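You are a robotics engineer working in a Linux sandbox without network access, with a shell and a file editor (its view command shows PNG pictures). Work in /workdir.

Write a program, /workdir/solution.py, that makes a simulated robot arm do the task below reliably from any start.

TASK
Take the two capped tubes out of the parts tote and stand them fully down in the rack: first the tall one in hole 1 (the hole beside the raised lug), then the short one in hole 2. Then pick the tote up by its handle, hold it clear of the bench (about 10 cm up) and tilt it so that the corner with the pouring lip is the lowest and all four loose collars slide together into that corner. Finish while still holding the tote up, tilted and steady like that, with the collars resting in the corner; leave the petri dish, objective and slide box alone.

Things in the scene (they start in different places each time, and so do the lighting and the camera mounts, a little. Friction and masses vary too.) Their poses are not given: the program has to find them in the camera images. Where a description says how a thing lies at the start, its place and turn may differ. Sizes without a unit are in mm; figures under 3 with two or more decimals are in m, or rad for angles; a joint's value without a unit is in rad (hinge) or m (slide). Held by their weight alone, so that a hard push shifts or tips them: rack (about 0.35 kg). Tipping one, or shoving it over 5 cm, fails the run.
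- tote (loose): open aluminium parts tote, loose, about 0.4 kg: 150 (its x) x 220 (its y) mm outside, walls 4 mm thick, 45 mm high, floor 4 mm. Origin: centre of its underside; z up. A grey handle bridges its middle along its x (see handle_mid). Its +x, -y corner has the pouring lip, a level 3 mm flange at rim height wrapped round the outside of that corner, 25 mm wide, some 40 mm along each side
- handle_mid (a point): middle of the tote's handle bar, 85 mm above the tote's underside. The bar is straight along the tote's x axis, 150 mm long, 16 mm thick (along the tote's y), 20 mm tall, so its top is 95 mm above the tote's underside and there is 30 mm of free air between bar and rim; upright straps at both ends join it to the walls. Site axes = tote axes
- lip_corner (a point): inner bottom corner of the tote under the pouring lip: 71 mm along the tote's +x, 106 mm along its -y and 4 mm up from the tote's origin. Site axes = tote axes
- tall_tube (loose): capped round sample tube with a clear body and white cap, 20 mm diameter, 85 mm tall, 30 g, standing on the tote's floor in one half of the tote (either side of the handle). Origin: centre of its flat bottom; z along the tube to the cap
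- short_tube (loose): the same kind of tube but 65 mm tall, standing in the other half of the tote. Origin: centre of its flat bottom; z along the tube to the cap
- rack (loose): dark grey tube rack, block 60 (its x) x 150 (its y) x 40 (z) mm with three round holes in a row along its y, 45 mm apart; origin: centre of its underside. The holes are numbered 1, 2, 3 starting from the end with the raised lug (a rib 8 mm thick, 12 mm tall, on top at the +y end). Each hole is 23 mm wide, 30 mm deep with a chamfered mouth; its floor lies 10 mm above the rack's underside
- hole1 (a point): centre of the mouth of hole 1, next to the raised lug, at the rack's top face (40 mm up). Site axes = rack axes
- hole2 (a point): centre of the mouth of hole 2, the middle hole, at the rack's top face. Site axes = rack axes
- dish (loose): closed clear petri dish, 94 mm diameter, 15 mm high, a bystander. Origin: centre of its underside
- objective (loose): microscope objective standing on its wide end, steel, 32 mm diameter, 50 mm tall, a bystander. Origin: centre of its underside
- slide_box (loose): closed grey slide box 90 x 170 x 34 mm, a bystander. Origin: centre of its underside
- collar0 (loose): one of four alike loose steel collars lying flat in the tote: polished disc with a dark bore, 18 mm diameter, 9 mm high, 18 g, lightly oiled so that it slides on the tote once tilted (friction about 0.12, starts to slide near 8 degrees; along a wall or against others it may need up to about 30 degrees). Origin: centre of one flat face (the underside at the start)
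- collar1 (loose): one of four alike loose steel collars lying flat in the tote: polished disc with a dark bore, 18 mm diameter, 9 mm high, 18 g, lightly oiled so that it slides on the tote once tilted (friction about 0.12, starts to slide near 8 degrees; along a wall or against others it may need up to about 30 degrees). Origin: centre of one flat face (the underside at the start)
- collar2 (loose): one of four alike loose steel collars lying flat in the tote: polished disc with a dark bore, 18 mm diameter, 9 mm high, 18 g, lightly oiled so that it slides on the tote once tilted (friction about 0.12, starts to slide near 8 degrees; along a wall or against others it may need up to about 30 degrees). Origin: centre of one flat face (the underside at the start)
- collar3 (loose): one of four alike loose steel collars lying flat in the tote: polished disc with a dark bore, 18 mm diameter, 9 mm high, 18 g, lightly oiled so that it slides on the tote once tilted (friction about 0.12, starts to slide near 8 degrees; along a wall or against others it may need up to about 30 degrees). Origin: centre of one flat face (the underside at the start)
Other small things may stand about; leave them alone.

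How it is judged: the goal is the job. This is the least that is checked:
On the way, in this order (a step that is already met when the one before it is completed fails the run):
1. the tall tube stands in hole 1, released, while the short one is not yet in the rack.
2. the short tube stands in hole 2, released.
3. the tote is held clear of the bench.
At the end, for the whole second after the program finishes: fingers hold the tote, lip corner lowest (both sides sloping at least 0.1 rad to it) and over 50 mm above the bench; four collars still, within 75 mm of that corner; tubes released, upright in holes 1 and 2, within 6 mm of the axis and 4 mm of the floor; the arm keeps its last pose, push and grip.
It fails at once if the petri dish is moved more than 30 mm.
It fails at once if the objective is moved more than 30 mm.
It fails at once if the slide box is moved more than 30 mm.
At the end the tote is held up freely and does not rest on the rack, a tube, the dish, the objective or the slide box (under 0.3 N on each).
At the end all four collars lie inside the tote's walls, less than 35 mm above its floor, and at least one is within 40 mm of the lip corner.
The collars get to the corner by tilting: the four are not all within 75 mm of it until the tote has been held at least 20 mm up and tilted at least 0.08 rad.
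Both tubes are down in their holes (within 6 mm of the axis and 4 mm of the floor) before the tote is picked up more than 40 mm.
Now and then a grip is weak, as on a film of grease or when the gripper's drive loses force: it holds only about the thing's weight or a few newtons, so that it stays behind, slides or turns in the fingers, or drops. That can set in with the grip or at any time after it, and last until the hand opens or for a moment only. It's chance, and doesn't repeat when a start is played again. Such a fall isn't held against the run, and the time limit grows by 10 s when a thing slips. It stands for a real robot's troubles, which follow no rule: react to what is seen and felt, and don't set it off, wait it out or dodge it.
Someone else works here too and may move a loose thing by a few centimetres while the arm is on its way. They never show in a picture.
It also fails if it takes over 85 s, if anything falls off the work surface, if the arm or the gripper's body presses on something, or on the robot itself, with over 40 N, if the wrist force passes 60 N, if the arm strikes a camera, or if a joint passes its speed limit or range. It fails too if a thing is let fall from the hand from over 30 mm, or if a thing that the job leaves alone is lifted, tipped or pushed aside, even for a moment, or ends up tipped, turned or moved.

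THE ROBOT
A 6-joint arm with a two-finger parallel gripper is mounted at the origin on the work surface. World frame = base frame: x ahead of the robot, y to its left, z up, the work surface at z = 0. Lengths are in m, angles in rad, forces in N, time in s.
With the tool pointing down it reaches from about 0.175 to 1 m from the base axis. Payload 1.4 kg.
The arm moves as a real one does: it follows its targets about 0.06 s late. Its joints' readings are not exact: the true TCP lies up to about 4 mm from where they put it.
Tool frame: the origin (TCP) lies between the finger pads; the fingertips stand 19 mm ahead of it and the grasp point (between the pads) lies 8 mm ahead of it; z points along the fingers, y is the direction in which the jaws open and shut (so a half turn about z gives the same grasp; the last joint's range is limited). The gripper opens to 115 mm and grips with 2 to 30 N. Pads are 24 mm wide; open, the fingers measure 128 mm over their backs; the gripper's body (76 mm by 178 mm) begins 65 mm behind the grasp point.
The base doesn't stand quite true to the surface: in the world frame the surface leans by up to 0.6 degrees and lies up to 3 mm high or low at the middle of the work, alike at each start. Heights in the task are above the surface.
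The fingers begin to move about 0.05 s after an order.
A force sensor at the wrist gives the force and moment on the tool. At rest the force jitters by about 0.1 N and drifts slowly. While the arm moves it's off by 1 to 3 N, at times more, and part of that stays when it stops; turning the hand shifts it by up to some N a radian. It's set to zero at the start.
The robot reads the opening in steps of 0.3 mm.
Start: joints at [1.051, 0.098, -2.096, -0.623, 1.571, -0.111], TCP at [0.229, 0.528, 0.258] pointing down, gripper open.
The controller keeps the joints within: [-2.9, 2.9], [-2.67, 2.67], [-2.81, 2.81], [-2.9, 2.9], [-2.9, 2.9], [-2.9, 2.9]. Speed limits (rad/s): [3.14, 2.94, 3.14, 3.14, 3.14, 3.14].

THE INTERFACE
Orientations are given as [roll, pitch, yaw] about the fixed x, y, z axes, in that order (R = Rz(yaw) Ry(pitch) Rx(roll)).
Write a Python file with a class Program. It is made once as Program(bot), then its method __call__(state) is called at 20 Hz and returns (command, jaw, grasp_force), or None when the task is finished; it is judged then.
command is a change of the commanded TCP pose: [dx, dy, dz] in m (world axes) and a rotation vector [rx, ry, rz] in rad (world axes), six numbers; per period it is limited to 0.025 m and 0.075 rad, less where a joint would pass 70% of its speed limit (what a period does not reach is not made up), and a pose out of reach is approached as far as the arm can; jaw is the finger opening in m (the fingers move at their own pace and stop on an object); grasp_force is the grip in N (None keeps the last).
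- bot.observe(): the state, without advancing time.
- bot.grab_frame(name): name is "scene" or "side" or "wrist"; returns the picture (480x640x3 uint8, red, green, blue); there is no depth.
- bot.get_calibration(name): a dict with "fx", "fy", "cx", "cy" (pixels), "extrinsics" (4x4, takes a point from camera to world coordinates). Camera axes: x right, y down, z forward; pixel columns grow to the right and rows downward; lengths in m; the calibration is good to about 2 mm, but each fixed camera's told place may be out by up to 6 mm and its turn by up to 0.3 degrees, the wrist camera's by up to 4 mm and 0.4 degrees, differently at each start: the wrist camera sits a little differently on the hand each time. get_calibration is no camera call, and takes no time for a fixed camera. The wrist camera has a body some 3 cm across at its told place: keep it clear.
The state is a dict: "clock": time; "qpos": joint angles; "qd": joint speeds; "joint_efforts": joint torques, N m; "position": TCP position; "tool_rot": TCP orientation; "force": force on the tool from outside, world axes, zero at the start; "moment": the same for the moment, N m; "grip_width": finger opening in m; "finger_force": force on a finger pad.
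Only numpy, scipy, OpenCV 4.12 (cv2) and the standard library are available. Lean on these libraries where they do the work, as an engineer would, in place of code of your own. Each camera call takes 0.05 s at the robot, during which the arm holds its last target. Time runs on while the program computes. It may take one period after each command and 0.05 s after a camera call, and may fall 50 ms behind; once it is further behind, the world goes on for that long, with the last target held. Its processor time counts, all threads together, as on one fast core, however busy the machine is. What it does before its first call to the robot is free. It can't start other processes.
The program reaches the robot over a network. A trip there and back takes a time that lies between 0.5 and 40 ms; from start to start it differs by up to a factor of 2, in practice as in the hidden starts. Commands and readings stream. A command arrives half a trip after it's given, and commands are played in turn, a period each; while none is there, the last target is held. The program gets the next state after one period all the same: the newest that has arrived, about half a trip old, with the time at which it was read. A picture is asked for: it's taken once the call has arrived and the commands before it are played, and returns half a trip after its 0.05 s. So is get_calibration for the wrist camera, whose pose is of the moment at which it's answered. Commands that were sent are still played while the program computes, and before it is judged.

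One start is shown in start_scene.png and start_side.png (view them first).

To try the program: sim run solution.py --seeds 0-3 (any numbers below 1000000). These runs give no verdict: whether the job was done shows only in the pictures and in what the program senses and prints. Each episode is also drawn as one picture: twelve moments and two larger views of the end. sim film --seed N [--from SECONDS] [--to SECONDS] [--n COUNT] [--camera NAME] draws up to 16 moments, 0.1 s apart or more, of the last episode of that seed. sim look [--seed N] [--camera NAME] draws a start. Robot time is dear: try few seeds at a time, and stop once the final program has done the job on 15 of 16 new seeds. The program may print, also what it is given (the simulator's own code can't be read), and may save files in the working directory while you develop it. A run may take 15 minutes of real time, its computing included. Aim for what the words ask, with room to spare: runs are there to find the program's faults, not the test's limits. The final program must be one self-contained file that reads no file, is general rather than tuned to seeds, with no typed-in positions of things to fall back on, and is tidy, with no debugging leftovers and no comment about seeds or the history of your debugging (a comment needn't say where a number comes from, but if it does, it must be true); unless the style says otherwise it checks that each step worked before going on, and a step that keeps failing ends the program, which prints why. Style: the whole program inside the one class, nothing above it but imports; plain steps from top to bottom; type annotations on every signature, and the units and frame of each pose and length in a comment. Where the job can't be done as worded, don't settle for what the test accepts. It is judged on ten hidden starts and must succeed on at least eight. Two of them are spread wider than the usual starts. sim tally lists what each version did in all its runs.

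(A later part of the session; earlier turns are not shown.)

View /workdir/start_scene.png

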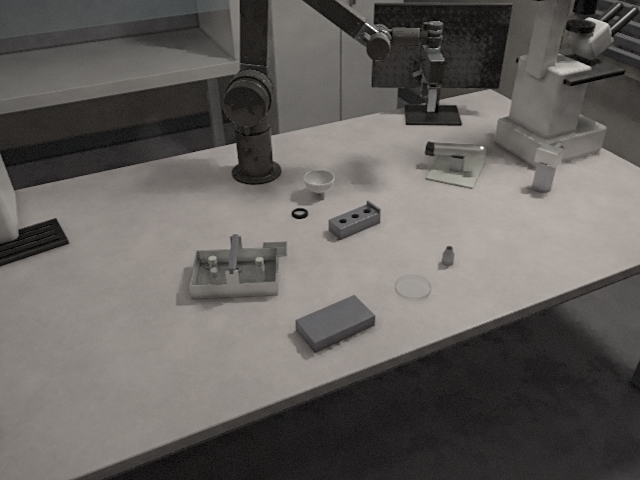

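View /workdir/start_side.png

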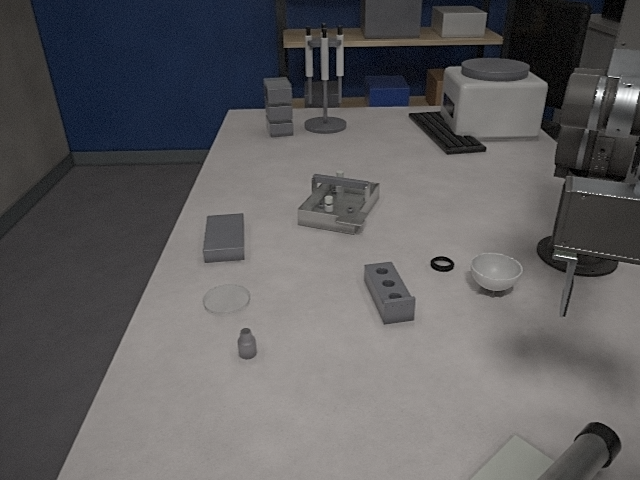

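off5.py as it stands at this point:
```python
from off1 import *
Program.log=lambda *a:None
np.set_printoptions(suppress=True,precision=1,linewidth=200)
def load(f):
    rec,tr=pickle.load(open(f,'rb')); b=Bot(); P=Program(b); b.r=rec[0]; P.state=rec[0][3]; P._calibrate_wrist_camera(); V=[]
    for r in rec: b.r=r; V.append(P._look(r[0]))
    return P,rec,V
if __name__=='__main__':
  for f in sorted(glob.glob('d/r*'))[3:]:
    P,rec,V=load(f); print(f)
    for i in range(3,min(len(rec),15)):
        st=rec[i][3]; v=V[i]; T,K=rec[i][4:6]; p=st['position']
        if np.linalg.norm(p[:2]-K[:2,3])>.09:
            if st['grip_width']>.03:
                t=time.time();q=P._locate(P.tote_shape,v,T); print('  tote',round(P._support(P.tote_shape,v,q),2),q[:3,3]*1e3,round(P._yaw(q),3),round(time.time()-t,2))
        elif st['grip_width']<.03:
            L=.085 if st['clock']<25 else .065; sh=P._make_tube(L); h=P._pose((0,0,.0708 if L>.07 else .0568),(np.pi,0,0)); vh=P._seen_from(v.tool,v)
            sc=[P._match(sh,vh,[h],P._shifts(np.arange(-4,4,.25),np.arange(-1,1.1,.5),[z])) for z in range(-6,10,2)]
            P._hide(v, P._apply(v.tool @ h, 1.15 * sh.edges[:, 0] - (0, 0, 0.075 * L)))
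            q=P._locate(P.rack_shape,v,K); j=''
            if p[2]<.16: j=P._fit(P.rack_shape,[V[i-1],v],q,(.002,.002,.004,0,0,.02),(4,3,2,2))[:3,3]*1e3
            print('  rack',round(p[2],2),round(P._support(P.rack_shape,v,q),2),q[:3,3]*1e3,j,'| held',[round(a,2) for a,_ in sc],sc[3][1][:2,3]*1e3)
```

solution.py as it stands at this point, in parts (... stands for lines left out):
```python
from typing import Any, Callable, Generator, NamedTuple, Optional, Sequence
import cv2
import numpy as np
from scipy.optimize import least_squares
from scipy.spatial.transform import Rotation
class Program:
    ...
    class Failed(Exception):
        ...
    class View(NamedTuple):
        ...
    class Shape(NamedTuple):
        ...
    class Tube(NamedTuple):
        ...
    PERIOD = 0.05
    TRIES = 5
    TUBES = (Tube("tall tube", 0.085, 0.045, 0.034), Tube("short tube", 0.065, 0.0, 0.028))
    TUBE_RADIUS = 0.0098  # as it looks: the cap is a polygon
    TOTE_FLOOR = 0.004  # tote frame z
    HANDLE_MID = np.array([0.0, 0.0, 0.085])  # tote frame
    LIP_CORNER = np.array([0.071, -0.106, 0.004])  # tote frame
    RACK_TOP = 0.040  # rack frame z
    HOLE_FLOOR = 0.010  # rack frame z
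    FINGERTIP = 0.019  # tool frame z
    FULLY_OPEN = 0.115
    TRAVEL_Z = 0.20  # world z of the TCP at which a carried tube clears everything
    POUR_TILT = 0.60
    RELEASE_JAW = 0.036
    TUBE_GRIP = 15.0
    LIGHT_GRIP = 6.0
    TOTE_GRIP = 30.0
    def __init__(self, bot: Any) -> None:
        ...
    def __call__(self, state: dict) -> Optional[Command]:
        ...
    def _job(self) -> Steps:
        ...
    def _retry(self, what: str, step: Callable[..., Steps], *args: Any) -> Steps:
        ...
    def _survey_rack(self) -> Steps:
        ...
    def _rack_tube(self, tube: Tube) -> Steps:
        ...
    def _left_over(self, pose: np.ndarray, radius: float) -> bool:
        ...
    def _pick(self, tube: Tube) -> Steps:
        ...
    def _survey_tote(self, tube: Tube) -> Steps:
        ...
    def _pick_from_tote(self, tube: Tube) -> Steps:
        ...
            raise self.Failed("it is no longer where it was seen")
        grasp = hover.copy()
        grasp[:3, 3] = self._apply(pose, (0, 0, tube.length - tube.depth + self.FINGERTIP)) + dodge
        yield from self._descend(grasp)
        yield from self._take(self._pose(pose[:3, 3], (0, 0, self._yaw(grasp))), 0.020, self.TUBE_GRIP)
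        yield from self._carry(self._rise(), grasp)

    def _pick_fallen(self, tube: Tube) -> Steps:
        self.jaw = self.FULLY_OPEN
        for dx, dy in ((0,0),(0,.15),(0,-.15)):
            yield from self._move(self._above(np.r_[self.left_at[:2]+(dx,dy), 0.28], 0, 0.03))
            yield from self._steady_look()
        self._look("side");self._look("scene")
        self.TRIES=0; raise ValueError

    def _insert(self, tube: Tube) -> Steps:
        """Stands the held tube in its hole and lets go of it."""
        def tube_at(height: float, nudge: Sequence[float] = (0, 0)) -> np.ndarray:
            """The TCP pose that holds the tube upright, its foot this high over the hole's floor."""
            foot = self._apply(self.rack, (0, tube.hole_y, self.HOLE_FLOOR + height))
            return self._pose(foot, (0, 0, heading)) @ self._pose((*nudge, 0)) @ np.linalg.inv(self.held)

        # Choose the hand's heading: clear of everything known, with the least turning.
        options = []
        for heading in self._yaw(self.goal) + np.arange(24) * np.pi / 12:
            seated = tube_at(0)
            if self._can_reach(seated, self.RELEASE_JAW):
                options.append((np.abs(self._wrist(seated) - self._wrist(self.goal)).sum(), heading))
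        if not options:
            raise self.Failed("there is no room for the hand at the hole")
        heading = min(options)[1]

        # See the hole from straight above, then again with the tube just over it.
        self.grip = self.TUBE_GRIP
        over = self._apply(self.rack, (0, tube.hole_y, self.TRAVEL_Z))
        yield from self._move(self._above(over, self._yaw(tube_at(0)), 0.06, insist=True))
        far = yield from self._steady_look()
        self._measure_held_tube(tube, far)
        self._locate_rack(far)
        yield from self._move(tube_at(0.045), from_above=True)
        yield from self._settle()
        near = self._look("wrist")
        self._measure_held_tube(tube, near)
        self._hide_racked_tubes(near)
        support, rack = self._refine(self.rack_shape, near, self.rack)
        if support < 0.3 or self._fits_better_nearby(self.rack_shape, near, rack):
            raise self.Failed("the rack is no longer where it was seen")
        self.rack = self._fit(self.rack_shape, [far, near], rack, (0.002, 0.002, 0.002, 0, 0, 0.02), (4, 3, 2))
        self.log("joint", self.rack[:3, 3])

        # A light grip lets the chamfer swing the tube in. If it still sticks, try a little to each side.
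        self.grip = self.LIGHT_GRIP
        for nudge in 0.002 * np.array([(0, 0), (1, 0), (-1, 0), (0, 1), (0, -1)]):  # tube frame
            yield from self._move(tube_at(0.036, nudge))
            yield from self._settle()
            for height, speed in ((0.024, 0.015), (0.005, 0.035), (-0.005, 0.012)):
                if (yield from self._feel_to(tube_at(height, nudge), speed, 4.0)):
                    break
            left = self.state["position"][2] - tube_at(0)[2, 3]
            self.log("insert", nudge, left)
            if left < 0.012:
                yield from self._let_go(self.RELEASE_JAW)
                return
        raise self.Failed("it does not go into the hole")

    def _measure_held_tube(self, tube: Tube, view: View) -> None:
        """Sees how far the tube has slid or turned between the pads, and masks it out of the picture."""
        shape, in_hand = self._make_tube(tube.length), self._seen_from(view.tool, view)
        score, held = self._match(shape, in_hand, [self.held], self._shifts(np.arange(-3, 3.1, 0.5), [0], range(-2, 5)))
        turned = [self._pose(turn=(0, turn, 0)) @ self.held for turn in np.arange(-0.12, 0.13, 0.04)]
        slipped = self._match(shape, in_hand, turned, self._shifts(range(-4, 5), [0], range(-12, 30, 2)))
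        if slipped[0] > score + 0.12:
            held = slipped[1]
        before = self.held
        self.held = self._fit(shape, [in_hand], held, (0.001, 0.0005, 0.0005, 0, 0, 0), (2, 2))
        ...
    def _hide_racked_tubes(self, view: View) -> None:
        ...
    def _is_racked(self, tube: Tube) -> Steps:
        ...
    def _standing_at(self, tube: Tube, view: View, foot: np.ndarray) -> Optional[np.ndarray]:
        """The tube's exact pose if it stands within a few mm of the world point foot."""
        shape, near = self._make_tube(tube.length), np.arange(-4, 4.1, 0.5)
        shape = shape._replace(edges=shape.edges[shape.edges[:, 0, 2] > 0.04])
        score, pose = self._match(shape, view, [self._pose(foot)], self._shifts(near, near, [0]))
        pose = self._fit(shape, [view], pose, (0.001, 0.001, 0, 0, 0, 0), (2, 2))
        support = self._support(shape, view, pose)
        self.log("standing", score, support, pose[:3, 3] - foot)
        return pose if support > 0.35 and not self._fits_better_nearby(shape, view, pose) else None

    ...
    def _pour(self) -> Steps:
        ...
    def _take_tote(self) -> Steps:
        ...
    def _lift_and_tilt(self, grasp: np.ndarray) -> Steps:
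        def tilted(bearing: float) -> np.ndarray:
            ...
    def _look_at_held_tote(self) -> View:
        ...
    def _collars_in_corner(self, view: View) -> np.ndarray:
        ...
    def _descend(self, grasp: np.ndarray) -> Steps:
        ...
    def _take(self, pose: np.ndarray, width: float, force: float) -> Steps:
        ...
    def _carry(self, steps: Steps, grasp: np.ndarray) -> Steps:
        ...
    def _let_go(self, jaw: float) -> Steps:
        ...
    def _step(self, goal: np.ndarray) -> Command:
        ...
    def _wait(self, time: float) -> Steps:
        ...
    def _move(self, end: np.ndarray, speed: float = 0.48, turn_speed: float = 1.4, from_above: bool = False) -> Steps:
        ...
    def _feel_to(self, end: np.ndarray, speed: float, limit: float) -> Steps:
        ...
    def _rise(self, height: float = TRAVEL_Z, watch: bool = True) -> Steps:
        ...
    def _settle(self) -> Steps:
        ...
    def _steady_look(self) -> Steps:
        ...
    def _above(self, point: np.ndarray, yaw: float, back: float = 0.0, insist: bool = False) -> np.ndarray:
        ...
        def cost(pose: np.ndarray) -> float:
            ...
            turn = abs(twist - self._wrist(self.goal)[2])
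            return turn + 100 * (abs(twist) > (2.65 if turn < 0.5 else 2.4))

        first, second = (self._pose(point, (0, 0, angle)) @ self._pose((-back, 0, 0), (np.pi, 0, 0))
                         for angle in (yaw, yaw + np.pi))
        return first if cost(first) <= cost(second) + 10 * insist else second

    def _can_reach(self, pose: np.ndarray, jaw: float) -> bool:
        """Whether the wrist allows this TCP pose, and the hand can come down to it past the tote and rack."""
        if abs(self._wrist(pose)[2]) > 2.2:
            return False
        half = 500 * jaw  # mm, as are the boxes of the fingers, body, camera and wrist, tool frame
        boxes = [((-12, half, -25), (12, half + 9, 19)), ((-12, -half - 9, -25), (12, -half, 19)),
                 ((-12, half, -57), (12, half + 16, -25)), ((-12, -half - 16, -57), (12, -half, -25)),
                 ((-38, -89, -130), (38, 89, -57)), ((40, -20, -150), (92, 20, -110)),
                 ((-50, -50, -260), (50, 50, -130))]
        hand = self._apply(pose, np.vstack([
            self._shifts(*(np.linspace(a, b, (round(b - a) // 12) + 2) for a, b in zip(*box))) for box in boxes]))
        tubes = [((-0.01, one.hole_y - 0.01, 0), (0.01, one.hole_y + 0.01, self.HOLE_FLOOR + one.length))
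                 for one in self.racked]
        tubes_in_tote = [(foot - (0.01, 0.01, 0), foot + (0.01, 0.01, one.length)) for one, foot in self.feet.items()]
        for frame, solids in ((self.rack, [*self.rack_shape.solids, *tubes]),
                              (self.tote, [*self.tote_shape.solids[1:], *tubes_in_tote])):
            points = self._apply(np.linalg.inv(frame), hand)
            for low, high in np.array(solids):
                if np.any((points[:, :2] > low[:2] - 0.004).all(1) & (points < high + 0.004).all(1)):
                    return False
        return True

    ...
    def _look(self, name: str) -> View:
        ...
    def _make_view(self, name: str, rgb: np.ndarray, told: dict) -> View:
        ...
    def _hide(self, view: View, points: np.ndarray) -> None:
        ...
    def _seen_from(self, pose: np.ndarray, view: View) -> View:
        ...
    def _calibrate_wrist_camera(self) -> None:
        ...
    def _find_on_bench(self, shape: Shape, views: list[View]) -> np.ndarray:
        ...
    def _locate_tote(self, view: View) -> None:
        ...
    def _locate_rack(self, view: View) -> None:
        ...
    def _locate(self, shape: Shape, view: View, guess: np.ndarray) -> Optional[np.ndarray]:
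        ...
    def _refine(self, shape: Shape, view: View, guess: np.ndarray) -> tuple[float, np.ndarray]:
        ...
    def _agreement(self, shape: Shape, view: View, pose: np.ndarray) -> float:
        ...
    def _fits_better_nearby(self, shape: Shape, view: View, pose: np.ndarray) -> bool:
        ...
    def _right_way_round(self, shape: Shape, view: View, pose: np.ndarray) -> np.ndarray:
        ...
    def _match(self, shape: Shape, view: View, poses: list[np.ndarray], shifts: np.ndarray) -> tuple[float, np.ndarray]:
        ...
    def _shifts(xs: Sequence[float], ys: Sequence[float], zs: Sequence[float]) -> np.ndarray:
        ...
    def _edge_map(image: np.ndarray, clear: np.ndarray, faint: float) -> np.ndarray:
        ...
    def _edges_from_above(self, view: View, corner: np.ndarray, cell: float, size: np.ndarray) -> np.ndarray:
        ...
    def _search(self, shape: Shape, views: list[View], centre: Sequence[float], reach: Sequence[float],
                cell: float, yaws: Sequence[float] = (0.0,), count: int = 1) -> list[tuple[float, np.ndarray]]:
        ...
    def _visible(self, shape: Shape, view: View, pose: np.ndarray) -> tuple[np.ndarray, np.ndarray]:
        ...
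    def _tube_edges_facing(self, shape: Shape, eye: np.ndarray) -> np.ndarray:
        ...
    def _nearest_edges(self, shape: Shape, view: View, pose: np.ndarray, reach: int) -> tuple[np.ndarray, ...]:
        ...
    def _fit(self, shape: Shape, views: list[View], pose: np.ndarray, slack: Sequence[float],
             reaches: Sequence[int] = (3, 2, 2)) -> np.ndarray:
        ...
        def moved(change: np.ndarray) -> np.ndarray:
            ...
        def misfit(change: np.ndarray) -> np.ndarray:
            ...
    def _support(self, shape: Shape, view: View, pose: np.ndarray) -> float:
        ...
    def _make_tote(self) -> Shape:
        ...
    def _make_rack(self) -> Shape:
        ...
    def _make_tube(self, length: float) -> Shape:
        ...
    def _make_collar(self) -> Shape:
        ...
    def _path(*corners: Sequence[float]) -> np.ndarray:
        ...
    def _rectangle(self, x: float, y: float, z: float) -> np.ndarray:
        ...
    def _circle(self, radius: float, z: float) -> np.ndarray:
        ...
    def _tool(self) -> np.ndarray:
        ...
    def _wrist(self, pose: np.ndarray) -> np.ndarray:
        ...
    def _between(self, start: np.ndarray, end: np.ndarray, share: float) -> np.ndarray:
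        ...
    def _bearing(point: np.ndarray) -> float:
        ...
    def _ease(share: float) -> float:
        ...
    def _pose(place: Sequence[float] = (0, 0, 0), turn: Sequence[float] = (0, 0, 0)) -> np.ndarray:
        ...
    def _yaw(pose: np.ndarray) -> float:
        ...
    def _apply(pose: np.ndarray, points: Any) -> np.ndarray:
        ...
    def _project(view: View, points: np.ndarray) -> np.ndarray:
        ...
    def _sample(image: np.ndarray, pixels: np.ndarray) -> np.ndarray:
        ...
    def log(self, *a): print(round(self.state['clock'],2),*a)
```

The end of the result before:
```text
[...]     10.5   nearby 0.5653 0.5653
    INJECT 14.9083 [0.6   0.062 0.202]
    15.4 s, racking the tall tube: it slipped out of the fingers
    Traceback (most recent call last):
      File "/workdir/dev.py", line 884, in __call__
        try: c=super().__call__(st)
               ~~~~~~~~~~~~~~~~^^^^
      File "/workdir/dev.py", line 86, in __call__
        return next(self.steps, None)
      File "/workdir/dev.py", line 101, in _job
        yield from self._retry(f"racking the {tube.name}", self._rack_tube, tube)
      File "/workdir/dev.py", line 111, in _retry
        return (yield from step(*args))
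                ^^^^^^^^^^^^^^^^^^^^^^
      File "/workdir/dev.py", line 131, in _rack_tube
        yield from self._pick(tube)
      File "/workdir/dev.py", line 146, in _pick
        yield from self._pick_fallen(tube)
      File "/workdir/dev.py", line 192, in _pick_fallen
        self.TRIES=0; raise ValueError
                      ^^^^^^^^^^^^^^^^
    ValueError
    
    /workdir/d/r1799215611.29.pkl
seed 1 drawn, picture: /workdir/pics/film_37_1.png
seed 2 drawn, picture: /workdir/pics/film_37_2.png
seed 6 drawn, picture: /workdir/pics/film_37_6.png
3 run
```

```bash
cd /workdir; wc -l solution.py; grep -c "def " solution.py; grep -o "def [a-z_]*" solution.py | sort | uniq -d; python3 - <<'E'
import pickle,glob,cv2,numpy as np
rows=[]
for f in sorted(glob.glob('d/r*'))[-3:]:
    r=pickle.load(open(f,'rb'))[0]; rows.append(np.hstack([r[i][1][...,::-1] for i in (-5,-4,-2)]))
cv2.imwrite('m.png',np.vstack(rows))
E
```

View /workdir/m.png

```text
868 solution.py
80
```

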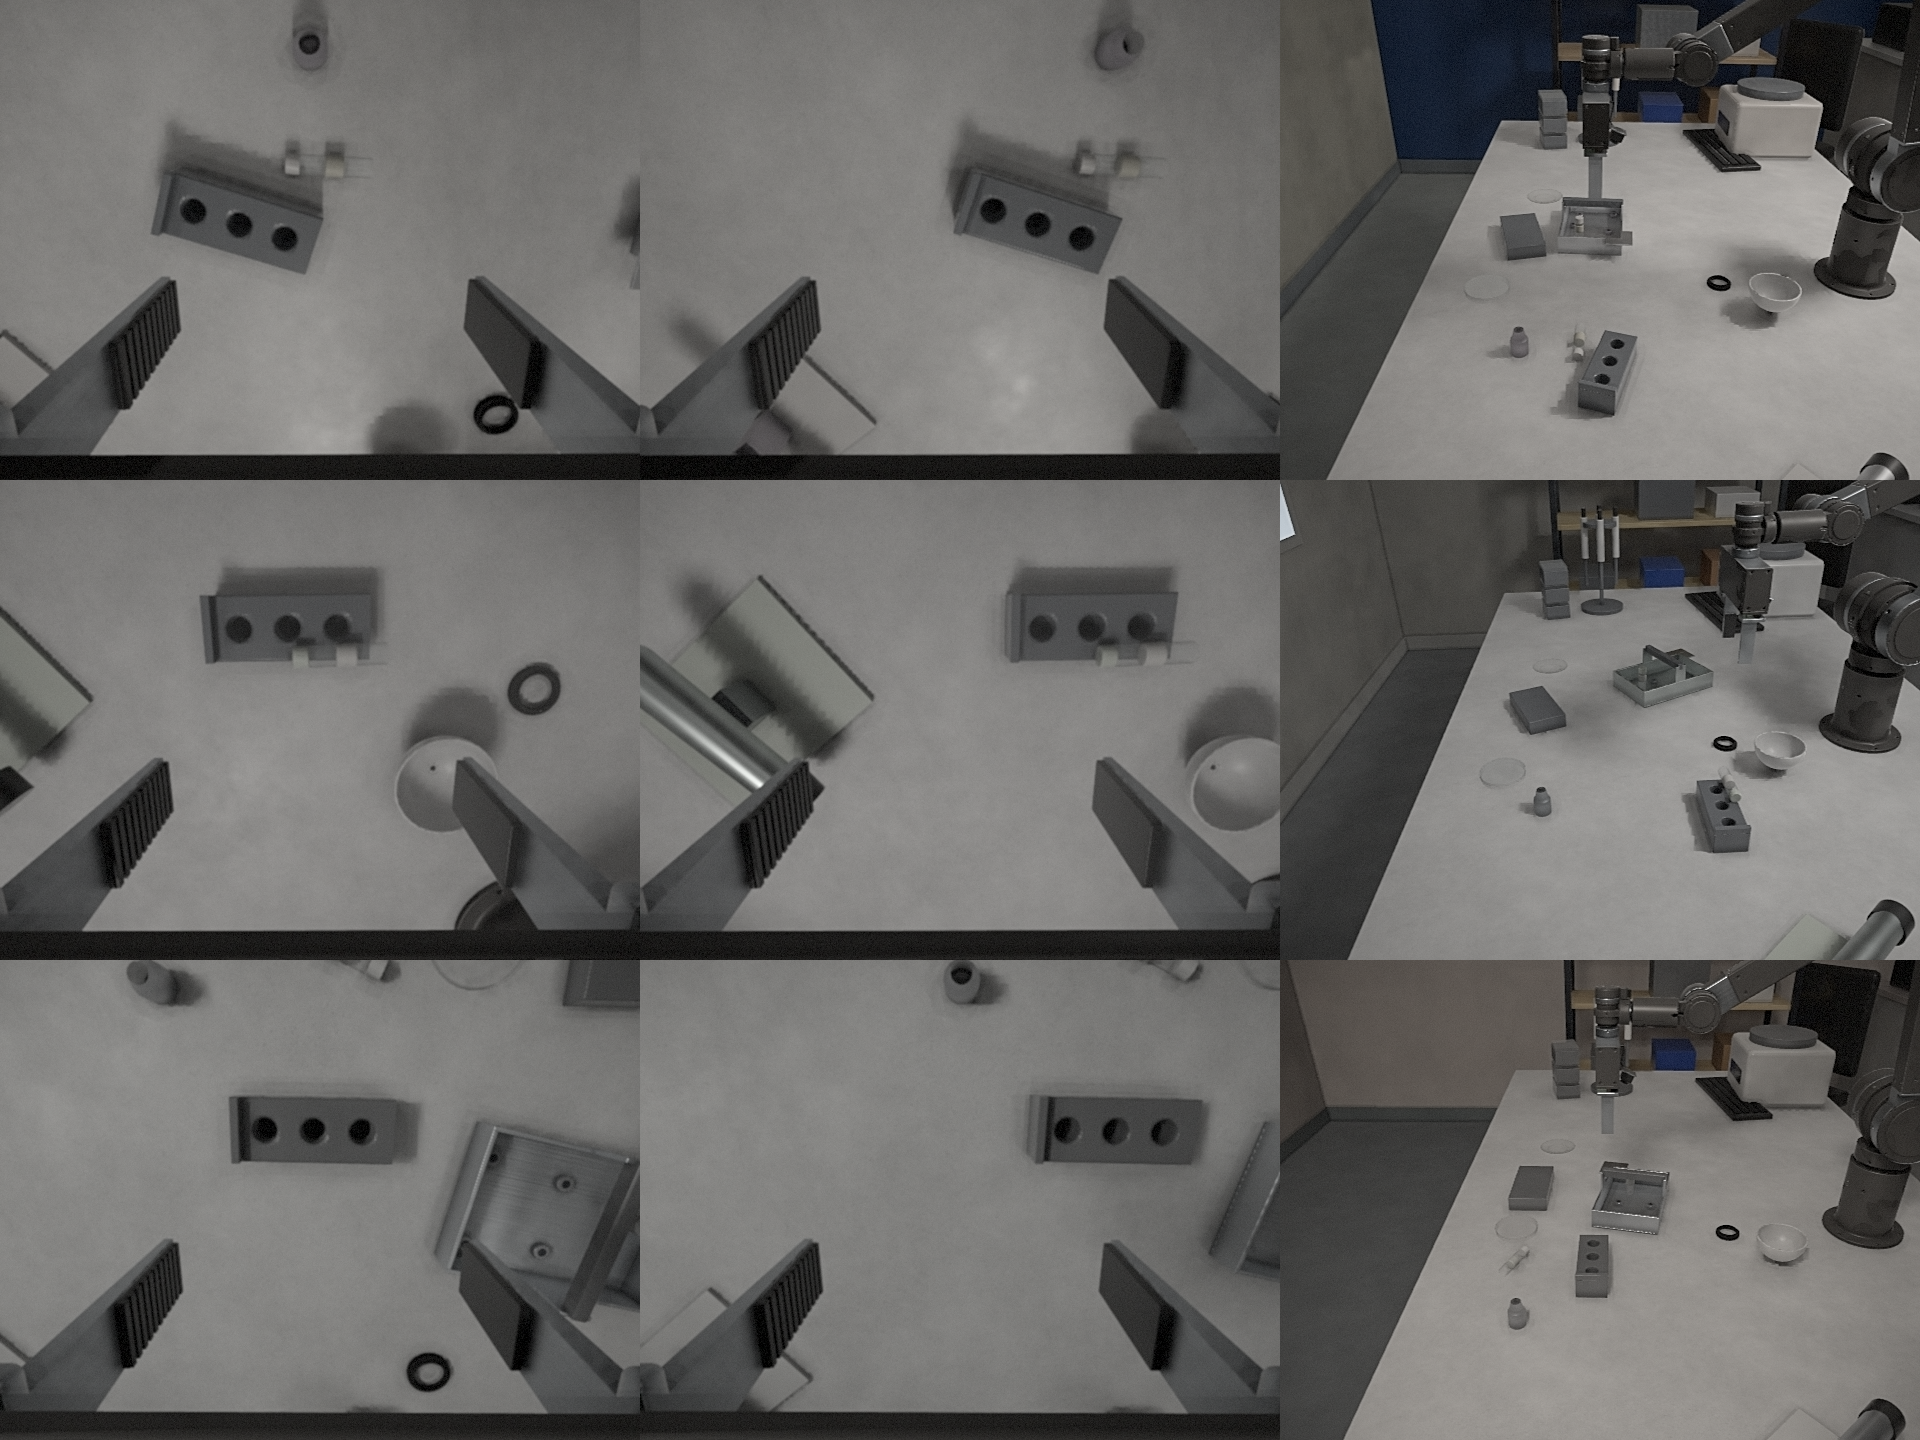

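```bash
cd /workdir; python3 - <<'E'
s=open('solution.py').read()
def cut(a,b,new):
    global s
    i=s.index(a);j=s.index(b,i); s=s[:i]+new+s[j:]
cut("    def _pick_fallen(","    def _insert(",'''    def _pick_fallen(self, tube: Tube) -> Steps:
        """Takes a lying tube near its cap, with the hand leaning so that it can stand the tube up."""
        pose = yield from self._find_fallen(tube)
        self.jaw = self.RELEASE_JAW
        pose = pose @ self._pose(turn=(0, 0, np.arctan2(pose[2, 1], pose[2, 0])))  # now its x points up
        for lean, twist in ((0.55, np.pi), (0.75, np.pi), (0.75, 0), (0.55, 0)):
            # The lower corner of the fingertips goes 7 mm past the tube's axis, 9 mm from its top.
            corner = self._pose((-0.007, 0, tube.length - 0.009), (0, -np.pi / 2 - lean, 0))
            grasp = pose @ corner @ self._pose((0.012, 0, -self.FINGERTIP), (0, 0, twist))
            if self._can_reach(grasp, self.jaw, 2.7):
                break
        else:
            raise self.Failed("it lies where the hand cannot get at it")
        self.log("fallen", lean, twist, pose[:3, 3], pose[:3, 2], self._wrist(grasp))
        yield from self._move(self._pose((0, 0, self.TRAVEL_Z - grasp[2, 3])) @ grasp)
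        yield from self._move(self._pose((0, 0, 0.045)) @ grasp, 0.25)
        yield from self._descend(grasp)
        yield from self._take(pose, 0.020, self.TUBE_GRIP)
        yield from self._carry(self._rise(), grasp)

    def _find_fallen(self, tube: Tube) -> Steps:
        """Looks around the place where the tube left the fingers; returns its pose."""
        self.jaw = self.FULLY_OPEN
        shape, start = self._make_tube(tube.length), self.left_at
        for dx, dy in ((0, 0), (0.16, 0), (-0.12, 0), (0.05, 0.25), (0.05, -0.25)):
            spot = np.array([np.clip(start[0] + dx, 0.30, 0.80), np.clip(start[1] + dy, -0.45, 0.45), 0.27])
            yield from self._move(self._above(spot, 0.0, 0.03))
            far = yield from self._steady_look()
            score, pose = self._lying_near(tube, far, spot, (0.16, 0.25))
            if score < 0.3:
                continue
            middle = self._apply(pose, (0, 0, tube.length / 2))
            yield from self._move(self._above(np.r_[middle[:2], 0.16], self._yaw(self.goal)))
            yield from self._settle()
            near = self._look("wrist")
            score, pose = self._lying_near(tube, near, middle, (0.03, 0.03))
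            if score > 0.3:
                self.left_at = middle
                return self._fit(shape, [near, far], pose, (0.002, 0.002, 0.002, 0.02, 0.02, 0))
            yield from self._rise()
        raise self.Failed("it is not seen lying anywhere near")

    def _lying_near(self, tube: Tube, view: View, point: np.ndarray, reach: Sequence[float]) -> tuple[float, np.ndarray]:
        """Score and pose of the best match for the tube lying on the bench, in the tote or on the rack."""
        shape, half = self._make_tube(tube.length), 500 * tube.length  # mm, like the outline: x runs to the cap
        ends = ((27.5 - half, 47 - half), (half - 12, half))  # of the label and the cap
        outline = np.vstack([self._path((a, y, 10), (b, y, 10)) for a, b in ends for y in (-10, 10)]
                            + [self._path((x, -8, 18), (x, 8, 18)) for x in np.ravel(ends)])
        lay = self._pose((-tube.length / 2, 0, 0.010), (0, np.pi / 2, 0))
        best = (-1.0, lay)
        for z in (self.rack[2, 3], self.rack[2, 3] + self.RACK_TOP):
            for _, rough in self._search(self.Shape(outline, outline, shape.solids), [view], (*point[:2], z),
                                         reach, 0.0018, np.arange(48) * np.pi / 24, count=3):
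                on_rack = np.all(np.abs(np.linalg.solve(self.rack, rough[:, 3])[:2]) < (0.045, 0.09))
                if z > self.rack[2, 3] and not on_rack:
                    continue
                turned = [rough @ self._pose(turn=(0, 0, yaw)) @ lay for yaw in np.arange(-0.09, 0.1, 0.03)]
                match = self._match(shape, view, turned, self._shifts(range(-3, 4), range(-3, 4), (0, 3)))
                self.log("  lying", z, _, match[0], rough[:2, 3], self._yaw(rough))
                best = max(best, match, key=lambda one: one[0])
        return best

''')
s=s.replace("def _can_reach(self, pose: np.ndarray, jaw: float) -> bool:","def _can_reach(self, pose: np.ndarray, jaw: float, twist: float) -> bool:").replace("if abs(self._wrist(pose)[2]) > 2.2:","if abs(self._wrist(pose)[2]) > twist:").replace("self._can_reach(seated, self.RELEASE_JAW)","self._can_reach(seated, self.RELEASE_JAW, 2.2)")
s=s.replace("return pose if support > 0.35 and not","return pose if score > 0.28 and not").replace('''        support = self._support(shape, view, pose)
        self.log("standing", score, support,''','''        self.log("standing", score,''')
open('solution.py','w').write(s)
E
cat > off9.py <<'E'
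from off5 import *
ims=[]
for f in sorted(glob.glob('d/r*'))[-3:]:
    P,rec,V=load(f); P.log=lambda *a:print(*[np.round(x,3) if not isinstance(x,str) else x for x in a]); P.rack=rec[-1][5]; np.set_printoptions(precision=3)
    for i in (-5,-4,-3):
        t=time.time();s,q=P._lying_near(P.TUBES[0],V[i],rec[i][3]['position']+(0.03,0,0),(.16,.25)); print(round(s,2),time.time()-t)
        im=cv2.resize(rec[i][1],None,fx=2,fy=2);draw(P,im,P._make_tube(.085),V[i],q); ims.append(im[:560,400:1280])
cv2.imwrite('m.png',np.vstack([np.hstack(ims[i:i+2]) for i in (0,3,6)])[...,::-1])
E
python3 off9.py
```

View /workdir/m.png

```text
  lying 0.001 0.55 0.316 [0.629 0.231] 1.44
  lying 0.001 0.381 0.175 [0.555 0.318] -1.963
  lying 0.001 0.329 0.359 [0.748 0.246] 3.142
  lying 0.041 0.423 0.194 [0.562 0.307] -1.833
0.36 1.121213436126709
  lying 0.001 0.417 0.322 [0.611 0.231] 1.44
  lying 0.001 0.38 0.134 [0.569 0.352] -1.833
  lying 0.001 0.364 0.184 [0.541 0.273] 1.178
  lying 0.041 0.384 0.204 [0.568 0.328] 1.178
  lying 0.041 0.25 0.309 [0.514 0.264] 0.393
0.32 1.1598503589630127
  lying 0.001 0.412 0.262 [ 0.566 -0.125] 3.142
  lying 0.001 0.405 0.25 [0.629 0.226] 1.44
  lying 0.001 0.353 0.289 [0.544 0.28 ] -0.785
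  lying 0.041 0.403 0.269 [0.557 0.26 ] -0.785
0.29 1.1735763549804688
  lying 0.0 0.455 0.18 [0.378 0.326] -1.571
  lying 0.0 0.407 0.284 [0.378 0.243] 1.571
  lying 0.0 0.339 0.101 [0.317 0.034] 1.309
  lying 0.04 0.455 0.102 [0.38  0.322] -1.571
  lying 0.04 0.429 0.401 [0.355 0.234] 1.571
0.4 1.1301732063293457
  lying 0.0 0.419 0.295 [0.378 0.234] 1.571
  lying 0.0 0.417 0.23 [0.393 0.328] 3.142
  lying 0.0 0.321 0.16 [0.306 0.628] -2.487
  lying 0.04 0.433 0.47 [0.355 0.234] 1.571
  lying 0.04 0.415 0.198 [0.382 0.295] 1.571
0.47 1.1440131664276123
  lying 0.0 0.486 0.316 [0.378 0.287] -1.571
  lying 0.0 0.332 0.229 [0.38  0.206] 0.0
  lying 0.0 0.319 0.097 [0.317 0.03 ] 1.178
  lying 0.04 0.489 0.184 [0.38  0.316] -1.571
  lying 0.04 0.452 0.287 [0.38  0.237] 1.571
0.32 1.2049751281738281
  lying 0.004 0.512 0.198 [0.61  0.174] 1.571
  lying 0.004 0.362 0.196 [0.736 0.289] 1.309
  lying 0.004 0.331 0.422 [0.763 0.131] -1.963
  lying 0.044 0.51 0.187 [0.613 0.171] 1.571
  lying 0.044 0.3 0.224 [0.602 0.09 ] 1.309
0.42 1.1319327354431152
  lying 0.004 0.468 0.213 [0.593 0.208] 0.0
  lying 0.004 0.431 0.259 [0.606 0.118] 1.571
  lying 0.004 0.323 0.147 [0.745 0.314] 2.225
  lying 0.044 0.486 0.228 [0.611 0.134] 1.571
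  lying 0.044 0.428 0.171 [0.613 0.209] -1.571
0.26 1.1054201126098633
  lying 0.004 0.51 0.198 [0.609 0.172] -1.571
  lying 0.004 0.365 0.306 [ 0.562 -0.156] -1.833
  lying 0.004 0.353 0.253 [0.588 0.238] -1.571
  lying 0.044 0.62 0.169 [0.613 0.201] -1.571
  lying 0.044 0.498 0.245 [0.613 0.127] 1.571
0.31 1.147507667541504
```

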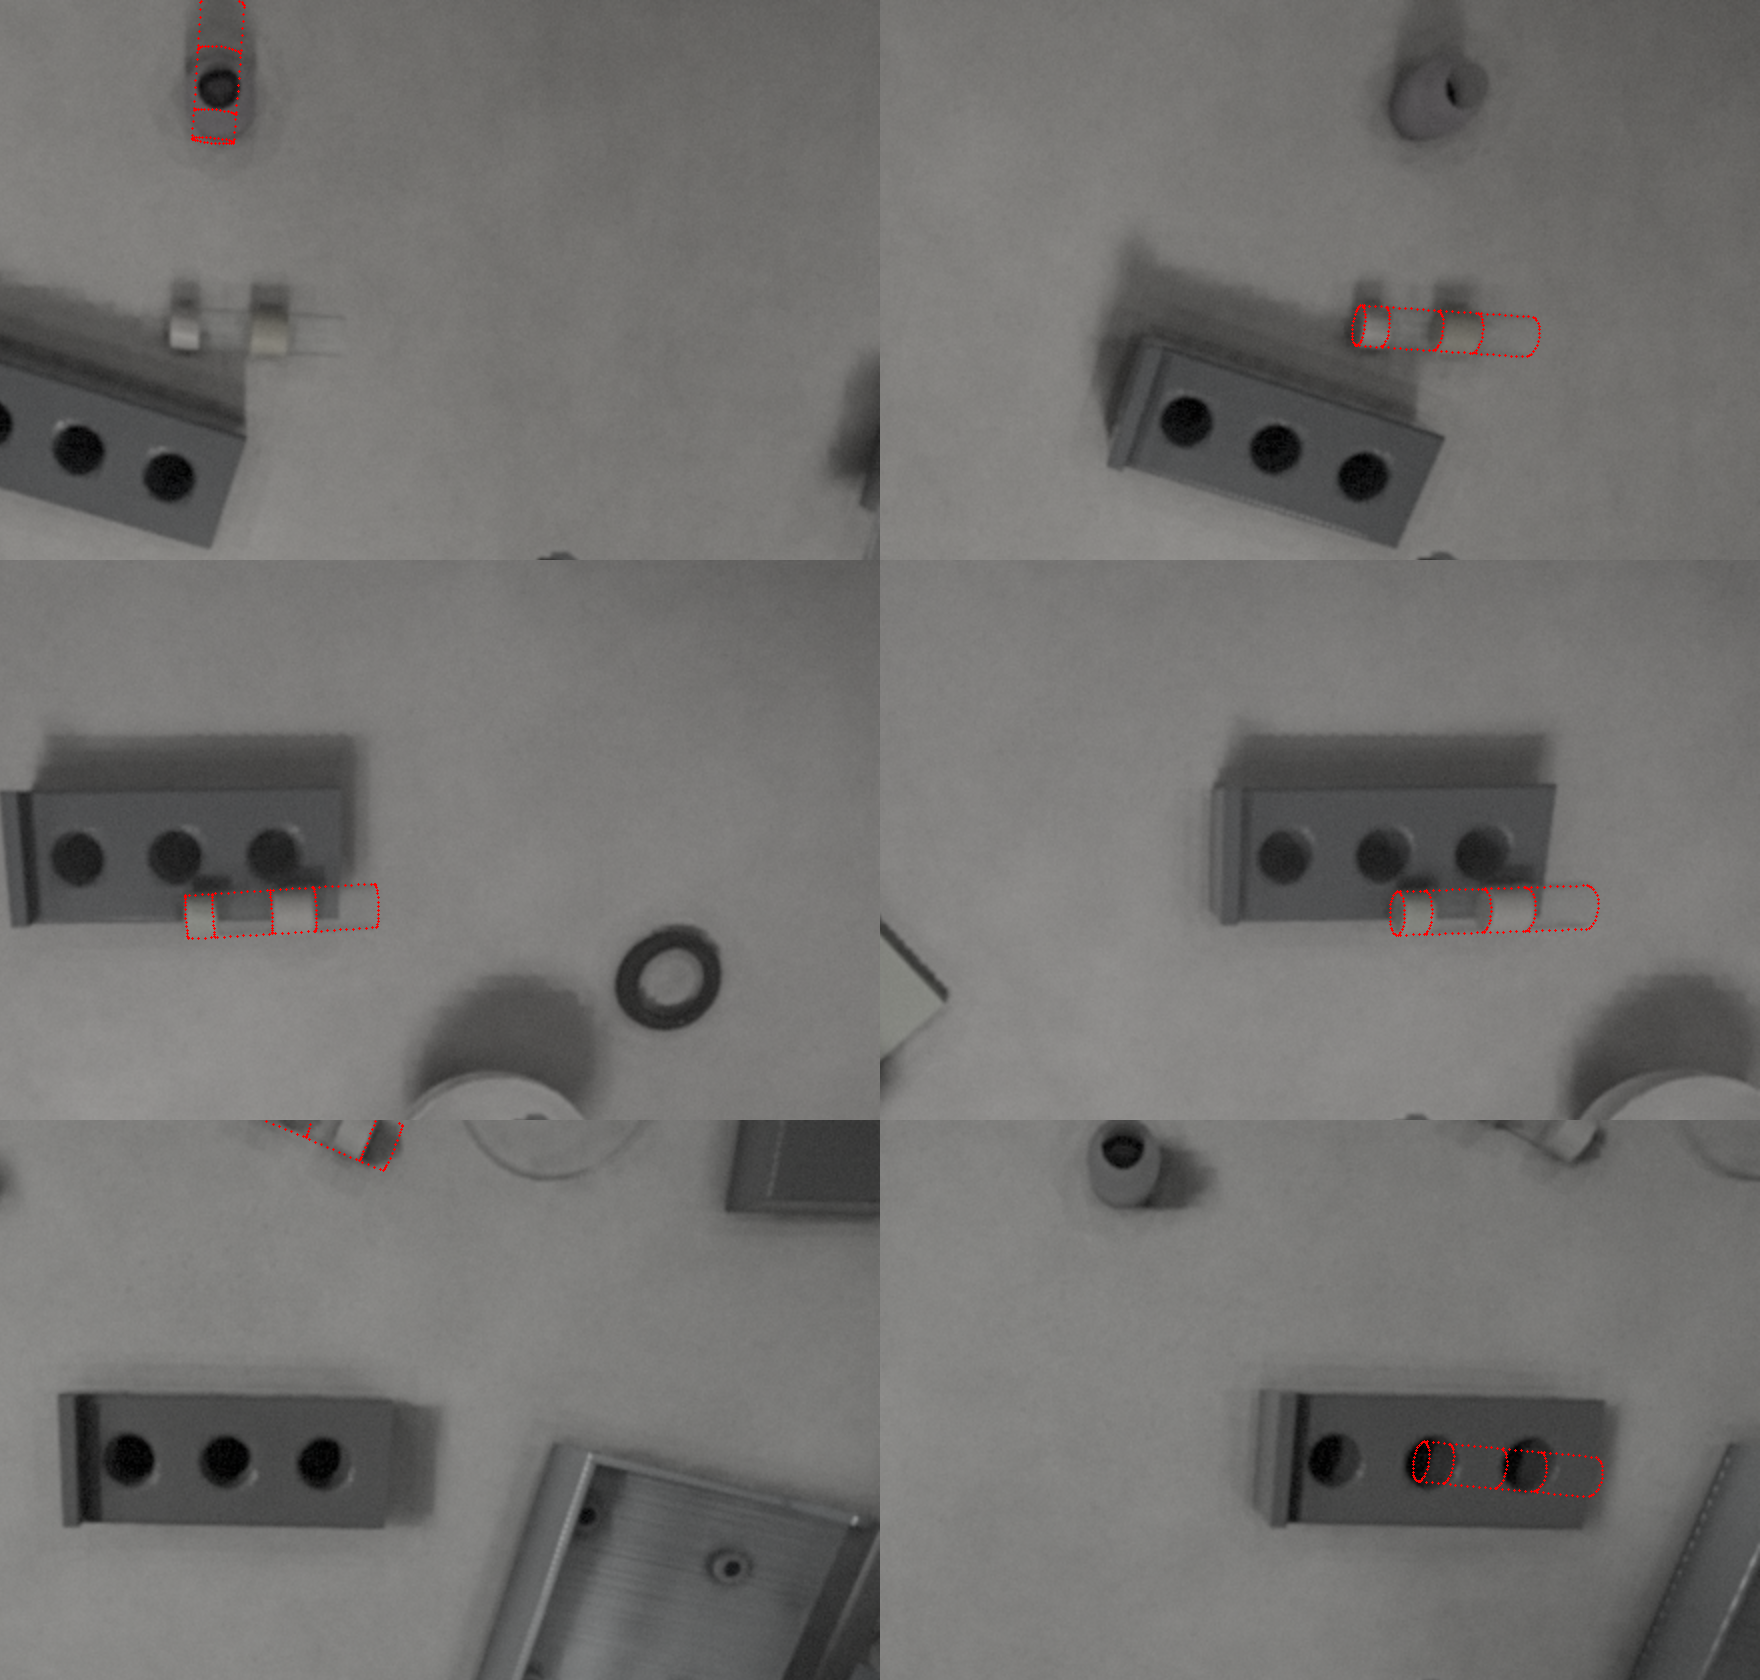

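```bash
cd /workdir; cat > off9.py <<'E'
from off5 import *
ims=[];fs=sorted(glob.glob('d/r*'))
for f,ii in [(fs[-3],(-5,-3)),(fs[-2],(-5,-3)),(fs[-1],(-5,-3)),(fs[0],(13,4)),('d/r1799215081.16.pkl',(3,4)),('d/r1799215520.32.pkl',(4,5))]:
    P,rec,V=load(f)
    for i in ii:
        rgb=cv2.GaussianBlur(rec[i][1].astype(np.float32),(0,0),3); w=(rgb[...,0]-rgb[...,2])/(rgb.mean(2)+30); w=w-np.median(w)
        w[V[i].clear==0]=0
        o=cv2.cvtColor(np.clip(128+w*2000,0,255).astype(np.uint8),cv2.COLOR_GRAY2BGR); _,m,_,u=cv2.minMaxLoc(w); cv2.circle(o,u,20,(0,0,255));cv2.putText(o,'%.3f'%m,(5,470),0,1,(0,255,255),2); ims.append(cv2.resize(o,None,fx=.75,fy=.75))
cv2.imwrite('m.png',np.vstack([np.hstack(ims[i:i+4]) for i in (0,4,8)]))
E
python3 off9.py
```

View /workdir/m.png

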